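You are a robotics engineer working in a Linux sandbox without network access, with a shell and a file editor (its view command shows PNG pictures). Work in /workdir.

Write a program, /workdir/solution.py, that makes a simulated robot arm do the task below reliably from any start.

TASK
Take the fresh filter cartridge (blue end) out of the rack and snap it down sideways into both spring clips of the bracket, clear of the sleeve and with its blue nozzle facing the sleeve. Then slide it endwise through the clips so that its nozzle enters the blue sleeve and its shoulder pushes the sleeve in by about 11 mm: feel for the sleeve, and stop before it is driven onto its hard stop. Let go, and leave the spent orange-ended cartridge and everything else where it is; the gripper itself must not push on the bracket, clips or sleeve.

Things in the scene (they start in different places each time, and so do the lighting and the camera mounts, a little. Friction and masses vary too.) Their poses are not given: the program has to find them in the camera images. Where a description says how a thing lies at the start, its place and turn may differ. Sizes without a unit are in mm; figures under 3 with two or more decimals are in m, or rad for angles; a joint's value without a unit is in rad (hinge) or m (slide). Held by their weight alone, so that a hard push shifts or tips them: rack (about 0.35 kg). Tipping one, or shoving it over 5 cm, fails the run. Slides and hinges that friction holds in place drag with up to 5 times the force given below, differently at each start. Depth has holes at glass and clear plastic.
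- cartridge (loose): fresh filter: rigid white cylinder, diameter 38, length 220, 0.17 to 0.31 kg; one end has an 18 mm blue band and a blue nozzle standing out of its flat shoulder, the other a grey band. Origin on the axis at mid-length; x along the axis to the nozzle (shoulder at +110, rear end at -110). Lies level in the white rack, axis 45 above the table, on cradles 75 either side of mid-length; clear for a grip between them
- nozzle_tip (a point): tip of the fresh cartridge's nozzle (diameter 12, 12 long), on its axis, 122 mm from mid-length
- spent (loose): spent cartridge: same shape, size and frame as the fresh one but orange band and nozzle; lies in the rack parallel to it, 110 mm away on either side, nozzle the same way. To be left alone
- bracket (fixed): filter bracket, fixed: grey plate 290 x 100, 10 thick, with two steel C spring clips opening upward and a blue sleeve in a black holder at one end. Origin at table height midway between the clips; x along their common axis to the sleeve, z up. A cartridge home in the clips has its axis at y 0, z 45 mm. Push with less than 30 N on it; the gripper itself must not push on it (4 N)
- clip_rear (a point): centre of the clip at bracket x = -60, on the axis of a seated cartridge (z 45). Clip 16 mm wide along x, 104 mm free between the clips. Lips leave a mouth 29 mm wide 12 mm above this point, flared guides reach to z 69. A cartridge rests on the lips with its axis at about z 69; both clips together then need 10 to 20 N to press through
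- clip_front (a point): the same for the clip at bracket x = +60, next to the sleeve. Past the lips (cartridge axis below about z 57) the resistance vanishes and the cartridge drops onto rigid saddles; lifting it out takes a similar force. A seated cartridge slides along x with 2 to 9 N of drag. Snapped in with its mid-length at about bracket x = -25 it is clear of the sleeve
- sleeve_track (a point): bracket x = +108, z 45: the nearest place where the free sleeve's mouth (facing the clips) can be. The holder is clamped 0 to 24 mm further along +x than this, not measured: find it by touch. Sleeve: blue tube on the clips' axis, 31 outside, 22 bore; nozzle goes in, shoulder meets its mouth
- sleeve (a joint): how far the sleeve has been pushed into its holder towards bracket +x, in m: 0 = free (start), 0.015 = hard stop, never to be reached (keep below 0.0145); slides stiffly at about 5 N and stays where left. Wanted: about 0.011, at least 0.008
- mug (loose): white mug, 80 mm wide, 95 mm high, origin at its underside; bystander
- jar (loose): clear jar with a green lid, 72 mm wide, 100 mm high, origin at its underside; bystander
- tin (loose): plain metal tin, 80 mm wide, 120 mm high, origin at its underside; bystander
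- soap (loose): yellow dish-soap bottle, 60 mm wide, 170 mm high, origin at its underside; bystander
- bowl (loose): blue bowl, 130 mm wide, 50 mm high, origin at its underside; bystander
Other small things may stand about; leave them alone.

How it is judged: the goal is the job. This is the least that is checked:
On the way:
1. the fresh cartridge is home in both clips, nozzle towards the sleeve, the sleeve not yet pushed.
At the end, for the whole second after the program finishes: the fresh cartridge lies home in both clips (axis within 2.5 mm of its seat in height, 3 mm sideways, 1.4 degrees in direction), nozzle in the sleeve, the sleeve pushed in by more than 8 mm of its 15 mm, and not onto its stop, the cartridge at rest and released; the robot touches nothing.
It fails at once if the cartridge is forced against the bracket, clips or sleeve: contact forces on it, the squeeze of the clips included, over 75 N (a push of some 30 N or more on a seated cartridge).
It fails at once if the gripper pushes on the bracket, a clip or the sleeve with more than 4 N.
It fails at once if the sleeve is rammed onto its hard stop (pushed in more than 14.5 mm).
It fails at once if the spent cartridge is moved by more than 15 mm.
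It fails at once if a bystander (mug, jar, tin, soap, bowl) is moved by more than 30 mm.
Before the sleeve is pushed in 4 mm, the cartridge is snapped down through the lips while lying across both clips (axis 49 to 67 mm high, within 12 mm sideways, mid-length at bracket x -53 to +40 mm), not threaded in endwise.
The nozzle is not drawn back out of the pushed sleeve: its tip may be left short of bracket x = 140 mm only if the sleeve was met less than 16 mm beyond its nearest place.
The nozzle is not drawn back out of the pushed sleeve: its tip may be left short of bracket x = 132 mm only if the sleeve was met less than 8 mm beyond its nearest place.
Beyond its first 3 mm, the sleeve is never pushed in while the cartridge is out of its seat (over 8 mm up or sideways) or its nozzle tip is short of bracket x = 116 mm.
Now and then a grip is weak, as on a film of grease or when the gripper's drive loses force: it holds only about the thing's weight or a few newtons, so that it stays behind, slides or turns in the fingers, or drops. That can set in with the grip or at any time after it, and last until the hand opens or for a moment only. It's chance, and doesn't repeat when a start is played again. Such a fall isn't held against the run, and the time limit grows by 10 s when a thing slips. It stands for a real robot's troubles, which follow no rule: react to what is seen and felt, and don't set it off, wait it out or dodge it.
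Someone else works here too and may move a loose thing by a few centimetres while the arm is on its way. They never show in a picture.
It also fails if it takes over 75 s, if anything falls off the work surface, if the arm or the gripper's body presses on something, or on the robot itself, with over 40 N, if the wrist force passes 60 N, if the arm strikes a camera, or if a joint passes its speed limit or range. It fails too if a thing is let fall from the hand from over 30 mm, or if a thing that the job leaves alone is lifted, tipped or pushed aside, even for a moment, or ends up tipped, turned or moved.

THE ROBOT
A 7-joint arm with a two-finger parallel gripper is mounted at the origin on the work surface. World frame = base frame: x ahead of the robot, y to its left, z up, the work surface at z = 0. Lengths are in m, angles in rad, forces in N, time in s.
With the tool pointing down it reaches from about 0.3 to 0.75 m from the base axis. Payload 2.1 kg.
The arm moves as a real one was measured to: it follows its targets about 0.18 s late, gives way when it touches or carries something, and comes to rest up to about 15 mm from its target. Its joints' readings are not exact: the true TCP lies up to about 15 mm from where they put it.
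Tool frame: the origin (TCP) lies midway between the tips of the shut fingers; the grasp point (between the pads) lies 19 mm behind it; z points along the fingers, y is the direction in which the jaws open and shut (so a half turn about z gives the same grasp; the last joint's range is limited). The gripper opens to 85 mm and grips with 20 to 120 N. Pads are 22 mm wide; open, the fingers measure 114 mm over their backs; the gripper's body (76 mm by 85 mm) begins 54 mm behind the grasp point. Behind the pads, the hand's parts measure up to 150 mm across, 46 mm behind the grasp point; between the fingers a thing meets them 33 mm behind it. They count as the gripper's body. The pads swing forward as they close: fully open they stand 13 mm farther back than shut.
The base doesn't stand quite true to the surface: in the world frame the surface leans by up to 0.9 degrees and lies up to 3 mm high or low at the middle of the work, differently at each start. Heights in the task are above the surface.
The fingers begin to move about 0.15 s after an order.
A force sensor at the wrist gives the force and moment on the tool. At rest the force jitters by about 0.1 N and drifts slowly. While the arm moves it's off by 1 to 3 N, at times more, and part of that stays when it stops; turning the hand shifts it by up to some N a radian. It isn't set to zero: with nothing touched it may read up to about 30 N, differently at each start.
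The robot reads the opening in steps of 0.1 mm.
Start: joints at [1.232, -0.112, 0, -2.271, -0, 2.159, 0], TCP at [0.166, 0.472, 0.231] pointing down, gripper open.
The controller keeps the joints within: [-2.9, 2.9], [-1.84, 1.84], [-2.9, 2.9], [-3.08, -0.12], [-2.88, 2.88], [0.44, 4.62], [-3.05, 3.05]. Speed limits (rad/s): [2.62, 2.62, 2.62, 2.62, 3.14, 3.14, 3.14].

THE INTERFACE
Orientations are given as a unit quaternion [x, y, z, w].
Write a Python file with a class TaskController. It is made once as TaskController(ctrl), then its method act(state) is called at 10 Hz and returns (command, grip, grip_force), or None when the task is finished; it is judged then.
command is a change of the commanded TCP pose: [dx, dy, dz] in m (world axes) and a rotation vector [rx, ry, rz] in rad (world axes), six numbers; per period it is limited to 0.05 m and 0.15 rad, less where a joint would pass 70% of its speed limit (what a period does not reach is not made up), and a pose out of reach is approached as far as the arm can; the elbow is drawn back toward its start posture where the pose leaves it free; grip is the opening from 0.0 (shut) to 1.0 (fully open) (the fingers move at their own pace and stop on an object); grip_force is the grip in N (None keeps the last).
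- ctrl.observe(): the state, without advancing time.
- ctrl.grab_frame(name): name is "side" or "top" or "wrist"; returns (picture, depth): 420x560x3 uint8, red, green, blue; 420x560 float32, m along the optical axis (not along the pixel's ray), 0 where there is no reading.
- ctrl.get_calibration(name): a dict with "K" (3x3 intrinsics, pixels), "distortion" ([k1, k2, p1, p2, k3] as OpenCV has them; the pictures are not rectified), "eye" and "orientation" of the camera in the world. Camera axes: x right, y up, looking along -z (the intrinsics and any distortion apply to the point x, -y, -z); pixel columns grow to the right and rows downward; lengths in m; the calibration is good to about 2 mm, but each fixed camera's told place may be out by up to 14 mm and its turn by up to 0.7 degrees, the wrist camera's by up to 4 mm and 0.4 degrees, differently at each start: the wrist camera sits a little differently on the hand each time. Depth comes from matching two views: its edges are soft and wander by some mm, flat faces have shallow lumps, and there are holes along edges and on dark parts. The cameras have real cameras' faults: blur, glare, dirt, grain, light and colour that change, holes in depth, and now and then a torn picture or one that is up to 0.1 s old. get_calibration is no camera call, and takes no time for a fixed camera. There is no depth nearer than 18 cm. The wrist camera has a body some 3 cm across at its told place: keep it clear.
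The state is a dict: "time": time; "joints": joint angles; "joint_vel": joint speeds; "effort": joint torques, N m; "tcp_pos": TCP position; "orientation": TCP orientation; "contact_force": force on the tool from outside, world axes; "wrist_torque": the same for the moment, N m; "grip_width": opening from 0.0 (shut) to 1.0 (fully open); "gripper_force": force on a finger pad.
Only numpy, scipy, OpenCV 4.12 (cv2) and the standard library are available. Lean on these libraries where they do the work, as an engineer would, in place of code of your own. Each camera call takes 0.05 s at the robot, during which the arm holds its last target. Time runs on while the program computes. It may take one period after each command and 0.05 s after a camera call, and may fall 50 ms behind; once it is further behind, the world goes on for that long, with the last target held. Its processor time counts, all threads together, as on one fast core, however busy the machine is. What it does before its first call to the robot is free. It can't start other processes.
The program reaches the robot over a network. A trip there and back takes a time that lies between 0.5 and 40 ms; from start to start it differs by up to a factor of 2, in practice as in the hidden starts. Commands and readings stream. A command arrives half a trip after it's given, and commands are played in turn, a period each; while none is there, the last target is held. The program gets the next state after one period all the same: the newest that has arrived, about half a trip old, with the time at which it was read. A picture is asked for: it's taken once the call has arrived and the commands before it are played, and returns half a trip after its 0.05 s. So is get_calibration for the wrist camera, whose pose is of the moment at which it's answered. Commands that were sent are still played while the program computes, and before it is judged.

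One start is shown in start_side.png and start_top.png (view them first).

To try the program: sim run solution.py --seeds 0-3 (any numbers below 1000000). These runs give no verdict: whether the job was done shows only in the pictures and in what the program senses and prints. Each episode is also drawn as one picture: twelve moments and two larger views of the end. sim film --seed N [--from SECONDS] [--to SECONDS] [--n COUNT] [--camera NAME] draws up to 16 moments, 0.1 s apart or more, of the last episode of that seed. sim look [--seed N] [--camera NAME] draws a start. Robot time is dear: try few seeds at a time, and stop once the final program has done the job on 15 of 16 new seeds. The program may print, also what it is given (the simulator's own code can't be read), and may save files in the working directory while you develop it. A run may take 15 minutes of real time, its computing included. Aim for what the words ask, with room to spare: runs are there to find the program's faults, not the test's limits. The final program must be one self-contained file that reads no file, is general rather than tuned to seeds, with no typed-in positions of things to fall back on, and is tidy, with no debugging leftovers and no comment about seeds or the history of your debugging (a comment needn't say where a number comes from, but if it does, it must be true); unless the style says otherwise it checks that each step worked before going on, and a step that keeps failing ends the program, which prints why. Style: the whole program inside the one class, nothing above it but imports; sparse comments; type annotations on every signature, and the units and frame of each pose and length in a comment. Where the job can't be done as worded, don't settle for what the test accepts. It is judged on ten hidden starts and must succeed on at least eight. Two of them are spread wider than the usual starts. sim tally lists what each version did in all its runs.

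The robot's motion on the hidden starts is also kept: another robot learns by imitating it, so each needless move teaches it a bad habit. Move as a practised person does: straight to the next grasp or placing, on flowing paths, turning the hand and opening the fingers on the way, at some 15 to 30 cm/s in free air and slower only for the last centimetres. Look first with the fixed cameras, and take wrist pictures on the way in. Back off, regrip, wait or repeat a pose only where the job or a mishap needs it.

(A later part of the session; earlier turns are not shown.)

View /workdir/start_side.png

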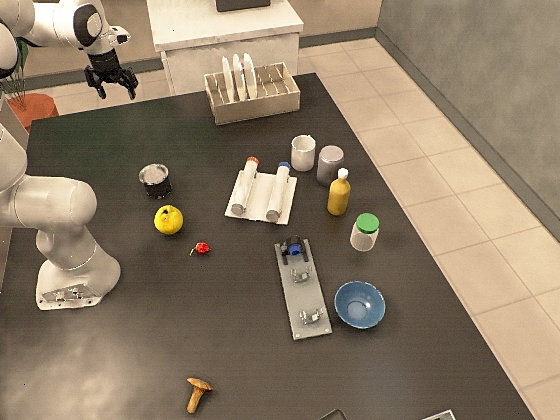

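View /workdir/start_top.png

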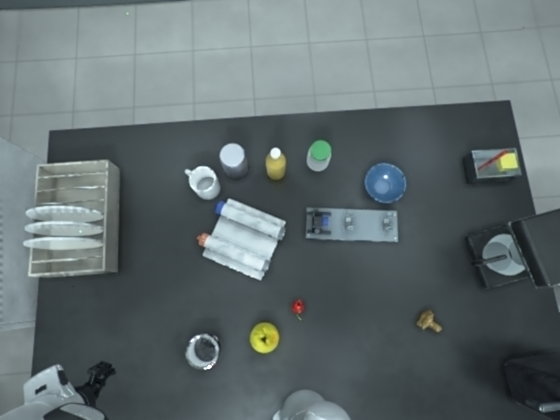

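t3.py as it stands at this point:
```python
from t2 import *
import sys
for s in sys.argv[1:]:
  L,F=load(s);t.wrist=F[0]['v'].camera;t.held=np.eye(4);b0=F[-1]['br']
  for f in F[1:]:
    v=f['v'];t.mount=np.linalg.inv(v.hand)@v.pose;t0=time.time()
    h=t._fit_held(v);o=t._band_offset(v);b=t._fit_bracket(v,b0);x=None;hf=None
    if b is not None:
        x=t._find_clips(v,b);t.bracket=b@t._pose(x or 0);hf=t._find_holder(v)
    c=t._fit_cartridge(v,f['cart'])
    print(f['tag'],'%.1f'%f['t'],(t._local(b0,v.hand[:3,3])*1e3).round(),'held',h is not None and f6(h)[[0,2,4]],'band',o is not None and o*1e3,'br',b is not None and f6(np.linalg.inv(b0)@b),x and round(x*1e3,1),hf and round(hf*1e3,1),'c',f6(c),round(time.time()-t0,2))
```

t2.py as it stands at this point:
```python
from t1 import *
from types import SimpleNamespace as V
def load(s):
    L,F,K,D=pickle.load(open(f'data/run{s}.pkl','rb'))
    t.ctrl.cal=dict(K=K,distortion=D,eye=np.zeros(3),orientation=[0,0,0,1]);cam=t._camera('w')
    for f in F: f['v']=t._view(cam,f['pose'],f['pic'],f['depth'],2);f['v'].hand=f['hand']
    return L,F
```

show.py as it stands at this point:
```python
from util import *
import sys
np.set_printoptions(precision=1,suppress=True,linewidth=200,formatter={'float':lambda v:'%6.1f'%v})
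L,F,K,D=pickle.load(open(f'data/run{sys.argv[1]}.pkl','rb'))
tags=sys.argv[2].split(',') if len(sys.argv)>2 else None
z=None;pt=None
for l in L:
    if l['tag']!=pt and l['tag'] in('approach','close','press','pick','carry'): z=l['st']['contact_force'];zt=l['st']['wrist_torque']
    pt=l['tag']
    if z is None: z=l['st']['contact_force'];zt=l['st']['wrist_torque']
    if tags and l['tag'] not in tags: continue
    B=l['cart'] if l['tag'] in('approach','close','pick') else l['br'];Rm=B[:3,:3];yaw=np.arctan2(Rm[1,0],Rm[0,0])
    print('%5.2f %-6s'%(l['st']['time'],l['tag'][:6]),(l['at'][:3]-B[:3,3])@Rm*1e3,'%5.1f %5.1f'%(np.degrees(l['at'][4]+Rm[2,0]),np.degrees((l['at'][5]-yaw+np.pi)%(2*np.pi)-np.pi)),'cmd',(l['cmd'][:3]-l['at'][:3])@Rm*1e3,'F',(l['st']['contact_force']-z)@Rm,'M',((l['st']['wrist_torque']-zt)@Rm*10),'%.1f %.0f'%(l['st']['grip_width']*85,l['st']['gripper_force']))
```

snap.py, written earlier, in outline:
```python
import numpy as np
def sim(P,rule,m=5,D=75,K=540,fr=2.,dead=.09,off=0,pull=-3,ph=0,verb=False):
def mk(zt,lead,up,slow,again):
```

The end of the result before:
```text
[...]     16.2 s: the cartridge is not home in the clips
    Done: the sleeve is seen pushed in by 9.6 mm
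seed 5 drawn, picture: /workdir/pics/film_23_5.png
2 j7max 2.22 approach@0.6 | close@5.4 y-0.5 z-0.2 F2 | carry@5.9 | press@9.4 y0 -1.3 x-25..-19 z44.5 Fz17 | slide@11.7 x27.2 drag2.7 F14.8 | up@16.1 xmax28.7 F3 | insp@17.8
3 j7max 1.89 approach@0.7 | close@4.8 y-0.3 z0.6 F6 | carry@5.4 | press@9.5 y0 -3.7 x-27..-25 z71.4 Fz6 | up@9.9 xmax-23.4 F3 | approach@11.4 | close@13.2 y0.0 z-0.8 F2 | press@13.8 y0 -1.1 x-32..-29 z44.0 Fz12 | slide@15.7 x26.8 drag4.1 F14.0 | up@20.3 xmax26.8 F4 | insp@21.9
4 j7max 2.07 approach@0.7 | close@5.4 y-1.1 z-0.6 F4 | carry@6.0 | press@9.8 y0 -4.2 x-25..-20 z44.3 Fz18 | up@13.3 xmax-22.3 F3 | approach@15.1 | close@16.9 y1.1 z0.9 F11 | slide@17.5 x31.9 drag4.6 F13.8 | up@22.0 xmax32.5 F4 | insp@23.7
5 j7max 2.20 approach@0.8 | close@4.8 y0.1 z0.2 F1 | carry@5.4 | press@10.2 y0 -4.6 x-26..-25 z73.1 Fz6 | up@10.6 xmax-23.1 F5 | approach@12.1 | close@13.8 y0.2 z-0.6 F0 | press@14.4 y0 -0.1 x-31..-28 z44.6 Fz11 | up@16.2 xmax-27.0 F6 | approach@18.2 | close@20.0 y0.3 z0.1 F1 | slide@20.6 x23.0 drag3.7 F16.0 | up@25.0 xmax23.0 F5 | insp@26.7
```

```bash
cd /workdir; export OMP_NUM_THREADS=1; python3 t3.py 2 3 4 5 | grep -v approach | cut -c1-140; python3 -c "
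from t2 import *
T=[]
for s in (2,3,4,5):
  L,F=load(s);fs=[[f for f in F if f['tag']=='carry'][-1],([f for f in F if f['tag']=='press'] or F)[0],F[-1]]
  T.append(np.hstack([f['pic'][...,::-1] for f in fs]))
cv2.imwrite('m.png',np.vstack(T))"
```

View /workdir/m.png

```text
close 5.9 [-407.  -87.   42.] held False band [-0.1 -2.5] br False None None c None 0.01
carry 7.7 [-131.  -26.  138.] held [-0.8  3.9  1.9] band [-0.2 -2.5] br [-0.4  1.4 -1.   0.   0.2 -0. ] -1.4 None c None 0.05
carry 8.1 [-68.  -2. 140.] held [-1.1  5.1  2.9] band [-0.2 -2.5] br [ 0.   0.3 -0.   0.   0.1  0. ] 0.6 None c None 0.06
carry 8.5 [-33.  10. 135.] held [-0.9  4.3  2.7] band [-0.2 -2.5] br [-0.  -0.7 -0.2 -0.  -0.  -0. ] None None c None 0.06
carry 8.9 [-27.   3. 115.] held [-0.9  4.3  2. ] band [-0.2 -2.5] br [-0.  -0.6  0.4 -0.  -0.   0.1] -0.4 None c None 0.05
carry 9.3 [-25.  -1.  95.] held [-0.9  4.2  2. ] band [-0.2 -2.5] br [-0. -0.  0. -0. -0.  0.] 0.1 None c None 0.06
press 11.7 [-22.   2.  44.] held False band [ -0.2 -10.2] br False None None c None 0.04
slide 16.0 [28.  1. 45.] held False band [-0.5  0.6] br False None None c None 0.05
insp 17.8 [ 26.   0. 177.] held False band False br [ 0.3 -2.   0.8 -0.1 -0.   0. ] -0.2 135.0 c [546.3 211.8  47.9  -1.1  -0.4  73.9] 0.07
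close 5.4 [493. -80.  57.] held False band [-1.9 -7.1] br False None None c None 0.01
carry 7.7 [ 83.  -6. 151.] held [-2.9  5.6  3.8] band [-2.  -2.4] br [-3.  -3.8  2.2 -0.2 -0.1  0. ] None None c None 0.05
carry 8.0 [ 27.   2. 143.] held [-3.   6.6  4.5] band [-2.  -1.7] br [-0.  -2.3  1.1 -0.1 -0.1 -0. ] None 134.6 c None 0.05
carry 8.5 [-19.   3. 129.] held [-3.   6.5  4. ] band [-2.  -2.4] br [-0.  -1.2  0.  -0.  -0.  -0. ] None None c None 0.05
carry 8.9 [-27.   1. 111.] held [-2.8  5.2  3.4] band [-2. -3.] br [ 0.  -1.8 -0.6 -0.   0.   0. ] -1.4 None c None 0.05
carry 9.4 [-25.  -4.  90.] held [-2.9  6.1  3.8] band [-1.9 -3.7] br [ 0.  -1.7 -0.5 -0.   0.   0. ] -0.7 None c None 0.05
insp 11.4 [-27.  -5. 178.] held False band [ -11.1 -114.7] br [-1.4  0.  -0.   0.   0.  -0. ] -0.4 None c [ 558.1 -361.2   71.1   -0.8    0.
close 13.8 [-30.  -1.  68.] held False band [-0.  25.9] br [-0.  -0.8 -0.1 -0.  -0.   0.9] None None c None 0.05
press 15.7 [-29.  -1.  44.] held False band [  0.  -21.4] br False None None c None 0.04
slide 20.2 [27. -3. 45.] held False band [-0.2  0.7] br False None None c None 0.04
insp 21.9 [ 24.  -2. 179.] held False band False br [-0.9 -1.8  1.1 -0.1 -0.1  0.1] -0.5 141.4 c [ 556.6 -306.3   47.    -0.7    1.1   93.7]
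close 6.0 [-418.   52.   40.] held False band [-0.2 -2.3] br False None None c None 0.01
carry 7.8 [-138.   41.  118.] held [-0.8  2.5  2.5] band [-0.3 -3.7] br [ 1.6  5.3 -1.8  0.2  0.  -0. ] -1.5 None c None 0.07
carry 8.2 [-70.  30. 124.] held [-0.8  2.7  2.6] band [-0.3 -4.3] br [ 1.9  2.9 -0.4  0.  -0.1 -0. ] -0.4 None c None 0.07
carry 8.5 [-32.  14. 134.] held [-0.9  2.8  2.6] band [-0.3 -4.3] br [-0.   0.9 -0.7  0.  -0.  -0. ] None None c None 0.08
carry 8.9 [-26.   7. 116.] held [-0.8  2.5  2.5] band [-0.3 -5. ] br [-0.   0.7 -1.   0.  -0.1 -0. ] None None c None 0.07
carry 9.3 [-25.   1. 102.] held [-0.8  2.7  2.6] band [-0.3 -4.3] br [ 0.   0.  -0.7 -0.  -0.  -0. ] -1.5 None c None 0.08
carry 9.7 [-25.  -3.  97.] held [-0.9  2.9  2.8] band [-0.3 -4.3] br [-0.   0.1 -1.6  0.  -0.   0. ] -1.8 None c None 0.08
press 13.3 [-24.   3.  43.] held False band [ -0.2 -11.7] br False None None c None 0.06
insp 15.0 [-25.   4. 177.] held False band False br [ 0.  0.  0. -0. -0.  0.] -1.6 None c [593.8  78.1  51.7  -0.5   0.9  73.9] 0.08
insp 15.0 [-26.   3. 177.] held False band False br [-0.1 -0.   0.1 -0.  -0.   0. ] -1.1 None c [593.8  78.1  51.8  -0.5   0.8  73.9] 0.08
insp 15.1 [-26.   3. 177.] held False band False br [-0.3 -0.  -0.  -0.   0.   0. ] -1.3 None c [593.7  78.   51.8  -0.5   0.9  73.9] 0.07
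close 17.5 [-24.   2.  45.] held False band [-0.4 22.5] br False None None c None 0.06
slide 21.9 [32.  1. 46.] held False band [-0.6 -1.8] br False None None c None 0.06
insp 23.7 [ 27.   2. 178.] held False band False br [ 0.1 -1.1  0.7 -0.1 -0.1  0. ] 0.5 146.4 c [610.7 131.9  51.7  -0.5   0.9  73.9] 0.08
close 5.4 [616.   8.  58.] held False band [-2.6 -0.5] br False None None c None 0.01
carry 8.1 [ 93.  19. 141.] held [-3.3  3.8  2.4] band [-2.7 -1.2] br [-0.9 -0.9  2.1 -0.2 -0.2 -0.7] None None c None 0.05
carry 8.5 [ 23.  15. 140.] held [-3.5  5.6  3.6] band [-2.6 -1.8] br [-0.  -1.9  1.1 -0.1 -0.1  0.1] -1.7 133.2 c None 0.06
carry 8.9 [-17.  10. 136.] held [-3.4  4.6  3. ] band [-2.6 -1.8] br [-0.  -1.   0.2 -0.  -0.1  0. ] None None c None 0.07
carry 9.2 [-25.   4. 119.] held [-3.6  5.8  4.3] band [-2.6 -2.5] br [ 0.  -0.7 -0.4  0.  -0.   0.1] None None c None 0.07
carry 9.6 [-24.  -1.  99.] held [-3.5  5.6  3.5] band [-2.6 -2.5] br [-0.  -1.   0.6 -0.1 -0.  -0. ] -0.3 None c None 0.07
carry 10.0 [-26.  -5.  91.] held [-3.5  5.5  3.1] band [-2.6 -2.5] br [ 0.  -0.5 -0.   0.  -0.   0. ] -0.2 None c None 0.08
insp 12.1 [-25.  -3. 178.] held False band [ -13.  -113.6] br [-1.9 -0.1 -0.1  0.   0.  -0. ] 0.5 None c [ 461.5 -333.1   65.9   -0.2    0. 
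close 14.4 [-30.  -0.  69.] held False band [ 0.6 30.3] br [-0.  -0.3  0.4 -0.  -0.   0.1] None None c None 0.08
press 16.2 [-28.  -0.  45.] held False band [ 0.6 23.8] br False None None c None 0.06
insp 17.9 [-27.   1. 178.] held False band False br [-0.8 -0.  -0.   0.   0.  -0. ] -0.7 None c [ 461.6 -331.7   41.6   -0.2    0.3   81.6] 
insp 18.1 [-27.   1. 179.] held False band False br [-1.  -0.1  0.   0.   0.  -0. ] -0.7 None c [ 461.5 -331.7   41.7   -0.2    0.2   81.5] 
insp 18.2 [-27.   1. 179.] held False band False br [-1.6 -0.  -0.   0.   0.  -0. ] 0.0 None c [ 461.5 -331.7   41.7   -0.2    0.2   81.4] 0
close 20.6 [-27.  -0.  45.] held False band [-0.7 23. ] br False None None c None 0.06
slide 24.9 [23. -1. 46.] held False band [-0.8  1.9] br False None None c None 0.06
insp 26.7 [ 23.  -0. 178.] held False band False br [-1.  -1.4  0.8 -0.1 -0.  -0. ] 0.4 138.1 c [ 470.  -283.2   42.2   -0.2    0.3   81.5]
```

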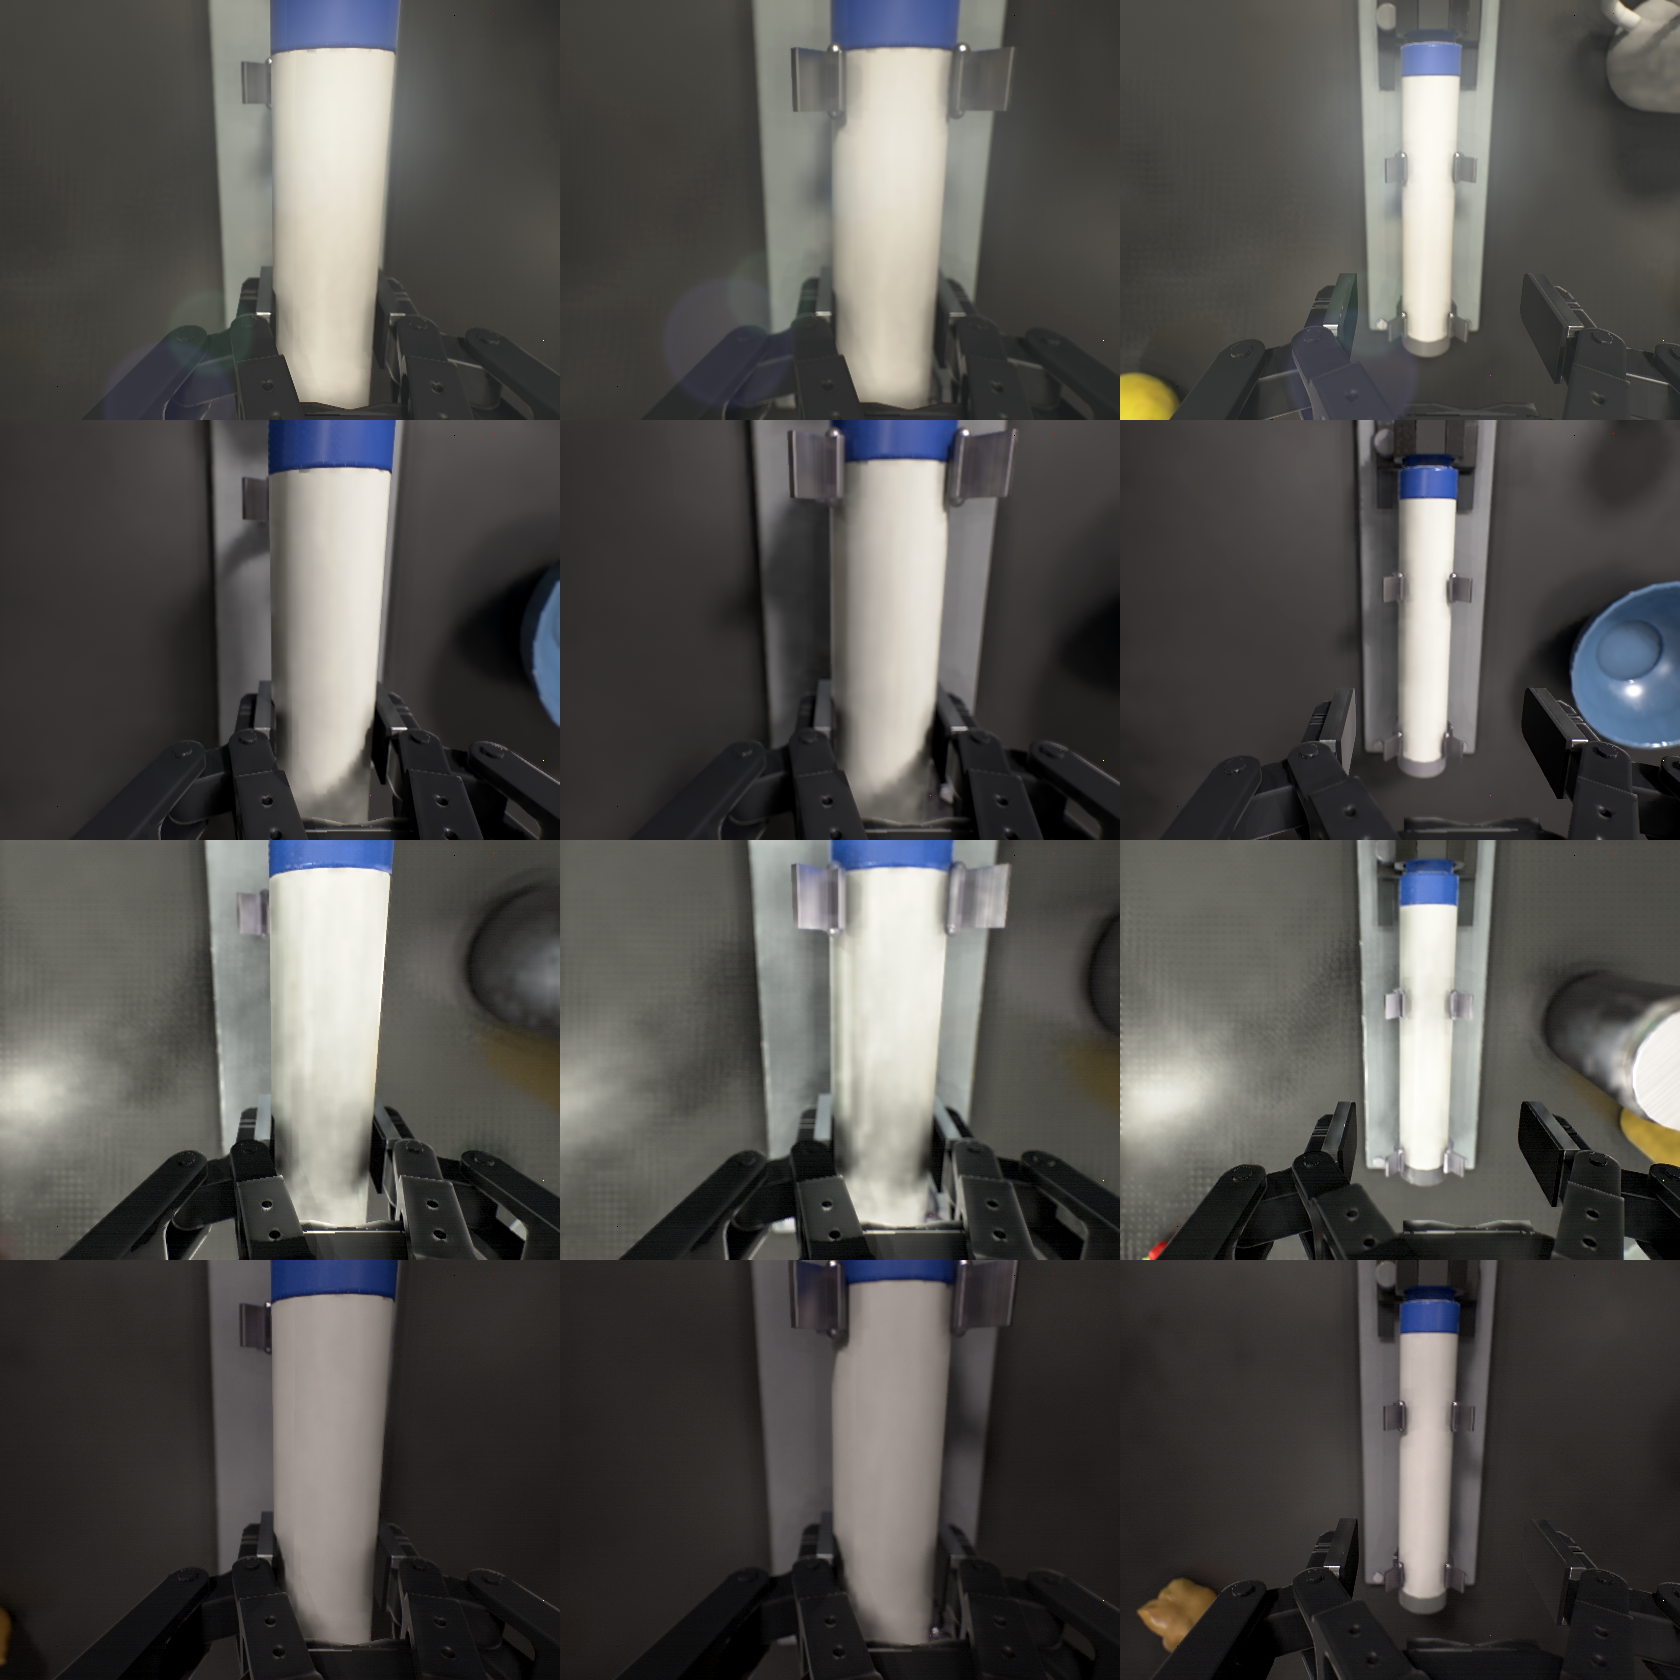

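```bash
cd /workdir; export OMP_NUM_THREADS=1; python3 show.py 5 carry,press | cut -c1-104 | awk '$1>7.3&&$1<10.6'; python3 show.py 4 carry,press | cut -c1-104 | awk '$1>7.5'; python3 show.py 2 slide | cut -c1-104 | tail -22;  python3 -c "
from t2 import *
for s in (2,5):
  L,F=load(s);f=F[-1]
  v=f['v'];x,y=np.meshgrid(np.arange(.125,.155,.001),np.linspace(-.004,.004,15));c=t._sample(v,v.picture,t._apply(f['br'],np.dstack([x,y,x*0+.0603]))).mean(0);print((t._blueness(c)*100).round());print(c.T.round())"
```

```text
 7.37 carry  [ 246.9    4.1  132.8]  -2.2  -0.9 cmd [ -79.2    5.0    8.1] F [   0.7   -0.2   -3.1] M [ 
 7.47 carry  [ 220.2    4.1  133.2]  -2.2  -0.7 cmd [ -78.4    4.5    7.8] F [   0.3   -0.5   -3.1] M [ 
 7.57 carry  [ 193.5    4.3  133.7]  -2.1  -0.6 cmd [ -77.7    3.9    7.5] F [   0.1    0.1   -3.3] M [ 
 7.67 carry  [ 167.3    5.7  134.2]  -2.2  -0.5 cmd [ -77.4    1.9    7.1] F [   0.4    0.8   -3.7] M [ 
 7.77 carry  [ 141.9    8.5  134.7]  -2.3  -0.4 cmd [ -78.0   -1.5    6.7] F [   1.0   -0.5   -3.4] M [ 
 7.87 carry  [ 117.3   12.2  135.7]  -2.6  -0.4 cmd [ -79.2   -5.9    5.5] F [   0.1    0.4   -3.6] M [ 
 8.06 carry  [  83.0   21.2  139.1]  -3.9  -0.4 cmd [ -56.7  -13.0    0.7] F [   1.1   -0.1   -3.2] M [ 
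 8.21 carry  [  53.3   21.3  139.3]  -3.9  -0.4 cmd [ -47.0  -16.4   -0.5] F [  -1.9    0.5   -3.3] M [ 
 8.31 carry  [  44.2   20.1  138.4]  -3.8  -0.2 cmd [ -54.0  -17.5   -0.1] F [   1.6    0.5   -3.4] M [ 
 8.50 carry  [  17.1   15.4  137.7]  -3.5  -0.7 cmd [ -38.8  -14.8   -3.7] F [   0.9    0.2   -3.0] M [ 
 8.67 carry  [  -7.2   13.4  136.1]  -3.1  -0.8 cmd [ -18.9  -15.9  -11.2] F [  -0.8   -0.2   -3.4] M [ 
 8.86 carry  [ -17.0   10.2  133.3]  -3.3  -0.7 cmd [ -10.6  -15.6  -17.9] F [   0.3    0.3   -2.8] M [ 
 9.03 carry  [ -23.0    7.5  125.4]  -3.5  -0.4 cmd [  -4.1  -14.8  -18.6] F [   0.3    0.6   -3.4] M [ 
 9.22 carry  [ -23.4    4.1  116.5]  -4.0   0.5 cmd [  -3.6  -13.2  -14.4] F [   0.5    0.3   -3.2] M [ 
 9.32 carry  [ -22.8    2.6  110.0]  -4.1   0.6 cmd [  -4.1  -12.1   -9.6] F [   0.8   -0.3   -3.2] M [ 
 9.43 carry  [ -22.6    1.5  104.7]  -4.1   0.7 cmd [  -4.2  -11.2   -4.6] F [   0.5    0.4   -3.5] M [ 
 9.62 carry  [ -24.2   -0.9   97.9]  -3.9   0.7 cmd [  -2.8   -8.4   -4.4] F [   0.7   -0.0   -3.3] M [ 
 9.72 carry  [ -24.5   -1.8   97.0]  -3.9   0.7 cmd [  -1.9   -7.0  -13.6] F [   0.7   -0.1   -3.5] M [ 
 9.82 carry  [ -24.8   -2.5   96.7]  -3.9   0.7 cmd [  -1.1   -5.7  -21.2] F [   0.6    0.5   -2.9] M [ 
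10.02 carry  [ -25.3   -5.0   88.7]  -3.8   0.7 cmd [   0.3   -1.7  -18.4] F [   0.1    0.0   -2.3] M [ 
10.18 press  [ -25.1   -4.6   75.9]  -3.6   0.6 cmd [   0.2   -2.0   -8.1] F [   0.0    0.0    0.0] M [ 
10.28 press  [ -25.5   -3.9   73.5]  -3.7   0.6 cmd [   0.0    0.0    0.0] F [   0.4    3.5    5.3] M [ 
10.38 press  [ -25.9   -3.5   73.2]  -3.8   0.5 cmd [   0.5   -0.4    0.3] F [   0.3    3.2    5.8] M [ 
10.48 press  [ -26.2   -3.3   73.1]  -3.9   0.4 cmd [   0.8   -0.6    0.4] F [   0.6    3.3    5.1] M [ 
 7.60 carry  [-174.9   20.5  136.2]  -2.2  -6.7 cmd [  77.4  -10.9    3.5] F [   0.8   -0.6   -1.7] M [ 
 7.78 carry  [-126.9   35.0  121.0]  -3.1  -6.0 cmd [  52.4  -18.2    4.6] F [   0.2   -0.9   -1.8] M [ 
 7.88 carry  [-104.6   33.7  121.6]  -3.2  -5.0 cmd [  48.5  -22.9   10.4] F [   2.8   -2.1   -1.8] M [ 
 7.98 carry  [ -90.0   31.9  121.5]  -3.1  -4.2 cmd [  48.6  -25.7   13.2] F [   1.1    0.2   -3.1] M [ 
 8.17 carry  [ -65.3   24.1  126.9]  -2.8  -2.4 cmd [  33.9  -21.7    8.8] F [  -0.5   -1.0   -2.5] M [ 
 8.27 carry  [ -51.2   19.1  131.4]  -2.8  -1.5 cmd [  24.2  -19.6    4.2] F [   1.8   -0.9   -1.7] M [ 
 8.37 carry  [ -42.0   15.6  133.7]  -2.7  -1.0 cmd [  16.5  -18.0   -5.5] F [   1.1   -0.1   -2.5] M [ 
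 8.54 carry  [ -30.8   11.1  134.6]  -2.7  -0.2 cmd [   6.2  -15.8  -15.8] F [   1.0   -0.3   -1.8] M [ 
 8.64 carry  [ -27.6    9.0  131.3]  -2.7  -0.1 cmd [   3.0  -15.6  -20.3] F [   0.5   -1.0   -2.3] M [ 
 8.74 carry  [ -26.8    8.1  126.3]  -2.6   0.0 cmd [   2.2  -16.1  -18.8] F [   0.8   -0.3   -2.5] M [ 
 8.93 carry  [ -27.8    5.1  113.5]  -2.4  -0.1 cmd [   3.6  -14.6   -7.6] F [   0.7   -0.3   -2.3] M [ 
 9.03 carry  [ -28.1    3.3  107.4]  -2.4  -0.2 cmd [   4.3  -13.5   -1.5] F [   0.8   -0.5   -3.0] M [ 
 9.12 carry  [ -27.8    2.0  103.9]  -2.4  -0.2 cmd [   4.2  -12.4    2.7] F [   0.6   -0.5   -2.2] M [ 
 9.31 carry  [ -23.3    0.2  103.2]  -2.5  -0.2 cmd [   0.6  -10.2   -3.2] F [   0.4   -0.4   -2.2] M [ 
 9.41 carry  [ -22.7   -0.6  103.7]  -2.5  -0.2 cmd [  -0.7   -9.2  -14.1] F [   0.9   -0.3   -2.1] M [ 
 9.51 carry  [ -22.6   -1.3  103.5]  -2.5  -0.2 cmd [  -1.3   -8.1  -22.0] F [   0.7   -0.2   -1.6] M [ 
 9.69 carry  [ -23.9   -3.8   95.5]  -2.5  -0.4 cmd [  -0.5   -4.4  -18.9] F [   0.4   -0.6   -1.6] M [ 
 9.79 press  [ -24.5   -4.2   87.1]  -2.5  -0.5 cmd [   0.1   -3.9  -14.9] F [   0.0    0.0    0.0] M [ 
 9.89 press  [ -24.7   -4.0   80.1]  -2.5  -0.6 cmd [   0.4   -3.8  -12.4] F [   0.0    0.9    0.1] M [ 
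 9.99 press  [ -24.7   -3.9   75.1]  -2.5  -0.6 cmd [   0.6   -3.7  -11.9] F [   0.4    0.6    0.2] M [ 
10.09 press  [ -24.2   -3.8   73.6]  -2.5  -0.6 cmd [   0.0   -2.6  -14.9] F [  -0.6    4.0    5.2] M [ 
10.19 press  [ -23.9   -3.6   73.5]  -2.4  -0.5 cmd [  -0.4   -1.5  -19.4] F [  -0.6    4.0    6.8] M [ 
10.29 press  [ -23.7   -3.5   73.3]  -2.4  -0.5 cmd [  -0.9   -0.1  -23.6] F [  -1.1    4.8   10.0] M [ 
10.39 press  [ -23.3   -3.4   72.9]  -2.4  -0.4 cmd [  -1.5    1.3  -27.8] F [  -1.1    5.5   12.1] M [ 
10.49 press  [ -22.6   -2.3   71.8]  -2.4  -0.3 cmd [  -2.3    2.1  -31.2] F [  -0.6    6.1   12.5] M [ 
10.59 press  [ -21.9    0.8   68.5]  -2.3  -0.1 cmd [  -2.9    1.0  -32.4] F [   0.4    6.2    8.6] M [ 
10.69 press  [ -21.1    1.1   64.9]  -2.4  -0.0 cmd [  -4.1    2.5  -17.7] F [  -0.6    6.3   16.2] M [ 
10.79 press  [ -20.8    1.3   63.9]  -2.5   0.0 cmd [  -4.7    4.1  -16.7] F [  -1.0    6.1   17.0] M [ 
10.89 press  [ -20.7    1.2   63.7]  -2.5   0.1 cmd [  -4.9    5.8  -18.9] F [  -0.8    5.6   14.6] M [ 
10.99 press  [ -20.7    1.4   63.6]  -2.4   0.1 cmd [  -4.9    7.1  -21.4] F [  -0.2    4.6   14.2] M [ 
11.09 press  [ -20.7    1.4   63.6]  -2.4   0.1 cmd [  -5.0    8.4  -23.9] F [  -0.5    4.3   15.4] M [ 
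11.19 press  [ -20.7    1.5   63.5]  -2.4   0.1 cmd [  -5.3    9.6  -26.3] F [  -0.6    4.3   16.8] M [ 
11.29 press  [ -20.6    1.6   63.3]  -2.5   0.2 cmd [  -5.4   10.8  -28.6] F [  -0.5    4.2   17.6] M [ 
11.39 press  [ -20.6    1.6   62.7]  -2.5   0.2 cmd [  -5.5   11.9  -30.5] F [  -0.2    3.9   17.8] M [ 
11.49 press  [ -20.5    1.8   61.8]  -2.6   0.2 cmd [  -5.6   12.6  -32.1] F [  -0.2    2.8   17.8] M [ 
11.59 press  [ -20.3    2.0   60.9]  -2.7   0.3 cmd [  -5.7   13.1  -33.7] F [   0.1    2.2   17.3] M [ 
11.69 press  [ -20.3    2.1   59.9]  -2.7   0.3 cmd [  -5.8   13.1  -12.6] F [   0.7    0.9   16.0] M [ 
11.79 press  [ -20.4    2.3   58.7]  -2.8   0.3 cmd [  -5.4   12.9  -11.4] F [   1.0   -0.1   15.1] M [ 
11.89 press  [ -20.3    2.4   58.4]  -2.8   0.3 cmd [  -5.0   12.6  -13.6] F [   1.4   -0.8    9.3] M [ 
11.99 press  [ -20.3    2.3   58.4]  -2.8   0.3 cmd [  -4.7   12.4  -16.1] F [   1.2   -0.8    9.7] M [ 
12.09 press  [ -20.3    2.3   58.4]  -2.8   0.3 cmd [  -4.3   12.2  -18.6] F [   1.2   -0.8   10.3] M [ 
12.19 press  [ -20.3    2.4   58.4]  -2.7   0.4 cmd [  -3.8   12.0  -21.1] F [   1.2   -0.8   10.8] M [ 
12.29 press  [ -20.3    2.4   58.3]  -2.7   0.4 cmd [  -3.4   11.7  -23.5] F [   1.1   -1.0   11.3] M [ 
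12.39 press  [ -20.4    2.4   58.3]  -2.7   0.4 cmd [  -3.0   11.4  -26.0] F [   1.3   -1.0   11.2] M [ 
12.49 press  [ -20.3    2.4   58.3]  -2.7   0.4 cmd [  -2.6   11.0  -28.5] F [   1.3   -1.1   11.8] M [ 
12.59 press  [ -20.3    2.4   58.2]  -2.6   0.4 cmd [  -2.3   10.9  -30.8] F [   1.1   -0.6   13.2] M [ 
12.69 press  [ -20.3    2.4   57.6]  -2.6   0.4 cmd [  -2.0   10.8  -32.8] F [   0.8   -0.4   13.7] M [ 
12.79 press  [ -20.3    2.5   55.9]  -2.6   0.4 cmd [  -2.0   10.0   -8.5] F [   0.9   -1.5   11.3] M [ 
12.89 press  [ -20.7    3.1   50.6]  -2.5   0.4 cmd [  -1.0    7.9   -3.3] F [   2.3   -5.3    1.7] M [ 
12.99 press  [ -22.3    2.3   44.2]  -2.5   0.3 cmd [   1.1    8.6    0.7] F [   1.5   -0.5    4.6] M [ 
13.09 press  [ -22.3    2.4   44.3]  -2.5   0.3 cmd [   0.0    0.0    0.0] F [   1.5   -4.0    0.8] M [ 
13.85 slide  [  14.6    1.2   45.1]  -2.6   0.5 cmd [  19.1   -5.2    2.9] F [  -3.5   -0.5   -0.0] M [ 
13.95 slide  [  15.7    1.2   45.1]  -2.5   0.5 cmd [  20.0   -5.3    3.0] F [  -4.9   -0.1    0.2] M [ 
14.05 slide  [  15.7    1.1   45.1]  -2.4   0.5 cmd [  22.0   -5.1    3.2] F [  -5.4    0.3    0.8] M [ 
14.15 slide  [  15.7    1.1   45.1]  -2.3   0.4 cmd [  24.0   -5.0    3.5] F [  -6.3    0.4    1.0] M [ 
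14.25 slide  [  15.8    1.1   45.1]  -2.2   0.4 cmd [  25.9   -4.9    3.8] F [  -7.2    0.3    1.0] M [ 
14.35 slide  [  15.8    1.1   45.1]  -2.0   0.4 cmd [  27.9   -4.8    4.1] F [  -8.1    0.5    1.2] M [ 
14.45 slide  [  15.8    1.1   45.1]  -1.9   0.4 cmd [  29.9   -4.6    4.5] F [  -8.9    0.4    1.2] M [ 
14.55 slide  [  15.9    1.1   45.1]  -1.8   0.4 cmd [  31.8   -4.5    4.8] F [  -9.8    0.6    1.0] M [ 
14.65 slide  [  15.9    1.1   45.2]  -1.7   0.3 cmd [  33.8   -4.4    5.2] F [ -10.7    0.3    1.4] M [ 
14.75 slide  [  15.9    1.1   45.1]  -1.6   0.3 cmd [  35.8   -4.3    5.5] F [ -11.6    0.1    1.2] M [ 
14.85 slide  [  15.9    1.1   45.2]  -1.5   0.3 cmd [  37.8   -4.2    5.8] F [ -12.5    0.6    1.1] M [ 
14.95 slide  [  16.0    1.1   45.2]  -1.4   0.3 cmd [  39.7   -4.0    6.2] F [ -13.3    0.5    1.2] M [ 
15.05 slide  [  16.1    1.1   45.2]  -1.3   0.3 cmd [  41.6   -3.8    6.5] F [ -13.9    0.6    1.3] M [ 
15.15 slide  [  16.1    1.1   45.3]  -1.1   0.3 cmd [  43.6   -3.6    6.9] F [ -14.9    0.8    1.5] M [ 
15.25 slide  [  16.3    1.1   45.3]  -1.0   0.2 cmd [  45.4   -3.4    7.2] F [ -15.3    0.6    1.0] M [ 
15.35 slide  [  17.4    1.1   45.3]  -1.0   0.2 cmd [  46.4   -3.3    7.4] F [ -15.0    0.4    0.7] M [ 
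15.45 slide  [  19.3    1.1   45.3]  -1.0   0.2 cmd [  46.4   -3.3    7.7] F [ -15.2   -0.1    1.1] M [ 
15.55 slide  [  21.5    1.1   45.4]  -1.0   0.2 cmd [  45.2   -3.3    7.9] F [ -14.9    0.1    0.8] M [ 
15.65 slide  [  23.7    1.1   45.3]  -1.0   0.2 cmd [  43.4   -3.3    8.0] F [ -14.8   -0.1    0.2] M [ 
15.75 slide  [  25.6    1.0   45.4]  -1.0   0.2 cmd [  41.9   -3.2    8.0] F [ -14.8    0.2    0.2] M [ 
15.85 slide  [  27.0    1.0   45.3]  -1.0   0.2 cmd [   0.0    0.0    0.0] F [ -14.5    0.3    0.5] M [ 
16.03 slide  [  27.2    0.9   45.2]  -0.9   0.2 cmd [  -0.2    0.1    0.2] F [  -3.4    1.6    2.0] M [ 
[21. 21. 21. 22. 22. 22. 22. 22. 22. 19. 14.  5.  7.  8.  8.  8.  9. 10.  4. -1. -2. -2. -3. -3. -3. -2. -2. -2. -3. -3.]
[[132. 131. 130. 129. 128. 127. 126. 124. 123. 137. 145. 143.  95.  85.  83.  81.  80.  79.  91. 105. 106. 105. 104. 103. 102. 101. 100.  99.  99.  98.]
 [150. 149. 148. 147. 146. 144. 143. 142. 140. 154. 157. 147.  97.  91.  89.  87.  86.  85.  95. 106. 106. 105. 104. 103. 102. 100. 100.  99.  98.  97.]
 [205. 204. 204. 203. 202. 200. 199. 198. 197. 206. 193. 160. 110. 102.  98.  96.  96.  97. 100. 103. 101. 100.  99.  98.  97.  96.  95.  94.  93.  92.]]
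[40. 40. 40. 35. 26. 13. 28. 47. 49. 48. 51. 63. 59. 19. -2. -5. -5. -5. -5. -5. -5. -5. -5. -5. -6. -6. -5. nan nan nan]
[[ 59.  59.  59.  70.  84.  91.  29.  16.  14.  13.  10.   6.   8.  30.  53.  56.  56.  56.  56.  56.  56.  56.  56.  56.  57.  58.  58.  nan  nan  nan]
 [ 78.  77.  78.  87.  96.  93.  30.  24.  22.  20.  16.  14.  16.  34.  50.  52.  51.  52.  52.  52.  52.  52.  52.  52.  53.  54.  53.  nan  nan  nan]
 [145. 144. 144. 150. 146. 119.  56.  54.  50.  46.  42.  41.  45.  47.  50.  50.  50.  50.  50.  50.  50.  50.  50.  50.  50.  51.  51.  nan  nan  nan]]
```

```bash
cd /workdir; cat > snap2.py <<'E'
from snap import *
import itertools
from multiprocessing import Pool
def run(a):
    zt,lead,up,slow=a;rng=np.random.default_rng(1);o=[]
    for _ in range(50):
        c=dict(P=rng.uniform(12,22),off=rng.uniform(-1.2,1.2)*1e-3,ph=rng.uniform(0,.004),dead=rng.uniform(.07,.1),m=rng.uniform(4,7),fr=rng.uniform(1,3),D=rng.uniform(65,95));N=[0]
        def r(S,z,v,c):
            v=(z-S.get('z',z))*10;S['z']=z
            if S.get('w',0)>0:S['w']-=1;return c
            if z+lead*v<zt and v<-.008 and c<.045+up-.004 : S['w']=1;N[0]+=1;return .045+up
            return c-(.0045 if z>.0665 else slow)
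        p=sim(rule=r,**c);o.append((p[0],p[1],N[0]))
    o=np.array(o);return a,'mean %.1f p90 %.1f max %.1f time %.2f brakes %.2f'%(o[:,0].mean(),np.percentile(o[:,0],90),o[:,0].max(),o[:,1].mean(),o[:,2].mean())
with Pool(4) as p:
    for x in p.map(run,[(z,l,u,s) for z,l in((.0575,.26),(.056,.26),(.0545,.26),(.055,.35),(.053,.35),(.053,.45),(.051,.45)) for u in(-.004,.001) for s in(.0018,.0025)]):print(*x)
E
python3 snap2.py
```

```text
(0.0575, 0.26, -0.004, 0.0018) mean 12.4 p90 23.5 max 30.9 time 2.19 brakes 1.68
(0.0575, 0.26, -0.004, 0.0025) mean 13.4 p90 22.6 max 38.9 time 1.91 brakes 1.62
(0.0575, 0.26, 0.001, 0.0018) mean 11.4 p90 23.0 max 32.2 time 2.57 brakes 1.88
(0.0575, 0.26, 0.001, 0.0025) mean 11.2 p90 21.3 max 35.3 time 2.19 brakes 1.92
(0.056, 0.26, -0.004, 0.0018) mean 11.2 p90 23.4 max 26.2 time 1.75 brakes 1.14
(0.056, 0.26, -0.004, 0.0025) mean 13.3 p90 25.9 max 34.3 time 1.63 brakes 1.16
(0.056, 0.26, 0.001, 0.0018) mean 8.2 p90 21.1 max 24.0 time 2.01 brakes 1.44
(0.056, 0.26, 0.001, 0.0025) mean 11.2 p90 23.7 max 33.2 time 1.80 brakes 1.48
(0.0545, 0.26, -0.004, 0.0018) mean 14.8 p90 26.9 max 42.1 time 1.66 brakes 1.00
(0.0545, 0.26, -0.004, 0.0025) mean 18.1 p90 31.2 max 42.1 time 1.56 brakes 1.00
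(0.0545, 0.26, 0.001, 0.0018) mean 11.1 p90 25.2 max 41.9 time 1.81 brakes 1.20
(0.0545, 0.26, 0.001, 0.0025) mean 15.0 p90 30.3 max 41.5 time 1.64 brakes 1.20
(0.055, 0.35, -0.004, 0.0018) mean 11.1 p90 22.0 max 26.2 time 1.85 brakes 1.28
(0.055, 0.35, -0.004, 0.0025) mean 11.8 p90 20.6 max 32.5 time 1.76 brakes 1.40
(0.055, 0.35, 0.001, 0.0018) mean 8.5 p90 20.2 max 24.0 time 2.17 brakes 1.58
(0.055, 0.35, 0.001, 0.0025) mean 10.0 p90 21.3 max 30.3 time 2.01 brakes 1.74
(0.053, 0.35, -0.004, 0.0018) mean 14.3 p90 26.9 max 42.1 time 1.67 brakes 1.02
(0.053, 0.35, -0.004, 0.0025) mean 17.3 p90 31.2 max 42.1 time 1.57 brakes 1.02
(0.053, 0.35, 0.001, 0.0018) mean 11.0 p90 25.2 max 41.9 time 1.85 brakes 1.26
(0.053, 0.35, 0.001, 0.0025) mean 14.3 p90 30.3 max 41.5 time 1.67 brakes 1.26
(0.053, 0.45, -0.004, 0.0018) mean 11.1 p90 22.0 max 26.2 time 1.83 brakes 1.26
(0.053, 0.45, -0.004, 0.0025) mean 11.7 p90 19.6 max 32.5 time 1.74 brakes 1.38
(0.053, 0.45, 0.001, 0.0018) mean 8.4 p90 20.2 max 24.0 time 2.15 brakes 1.56
(0.053, 0.45, 0.001, 0.0025) mean 10.0 p90 21.3 max 30.3 time 1.98 brakes 1.72
(0.051, 0.45, -0.004, 0.0018) mean 15.0 p90 29.9 max 42.1 time 1.67 brakes 1.04
(0.051, 0.45, -0.004, 0.0025) mean 17.3 p90 31.2 max 42.1 time 1.57 brakes 1.02
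(0.051, 0.45, 0.001, 0.0018) mean 11.7 p90 28.9 max 41.9 time 1.85 brakes 1.26
(0.051, 0.45, 0.001, 0.0025) mean 14.3 p90 30.3 max 41.5 time 1.67 brakes 1.26
```

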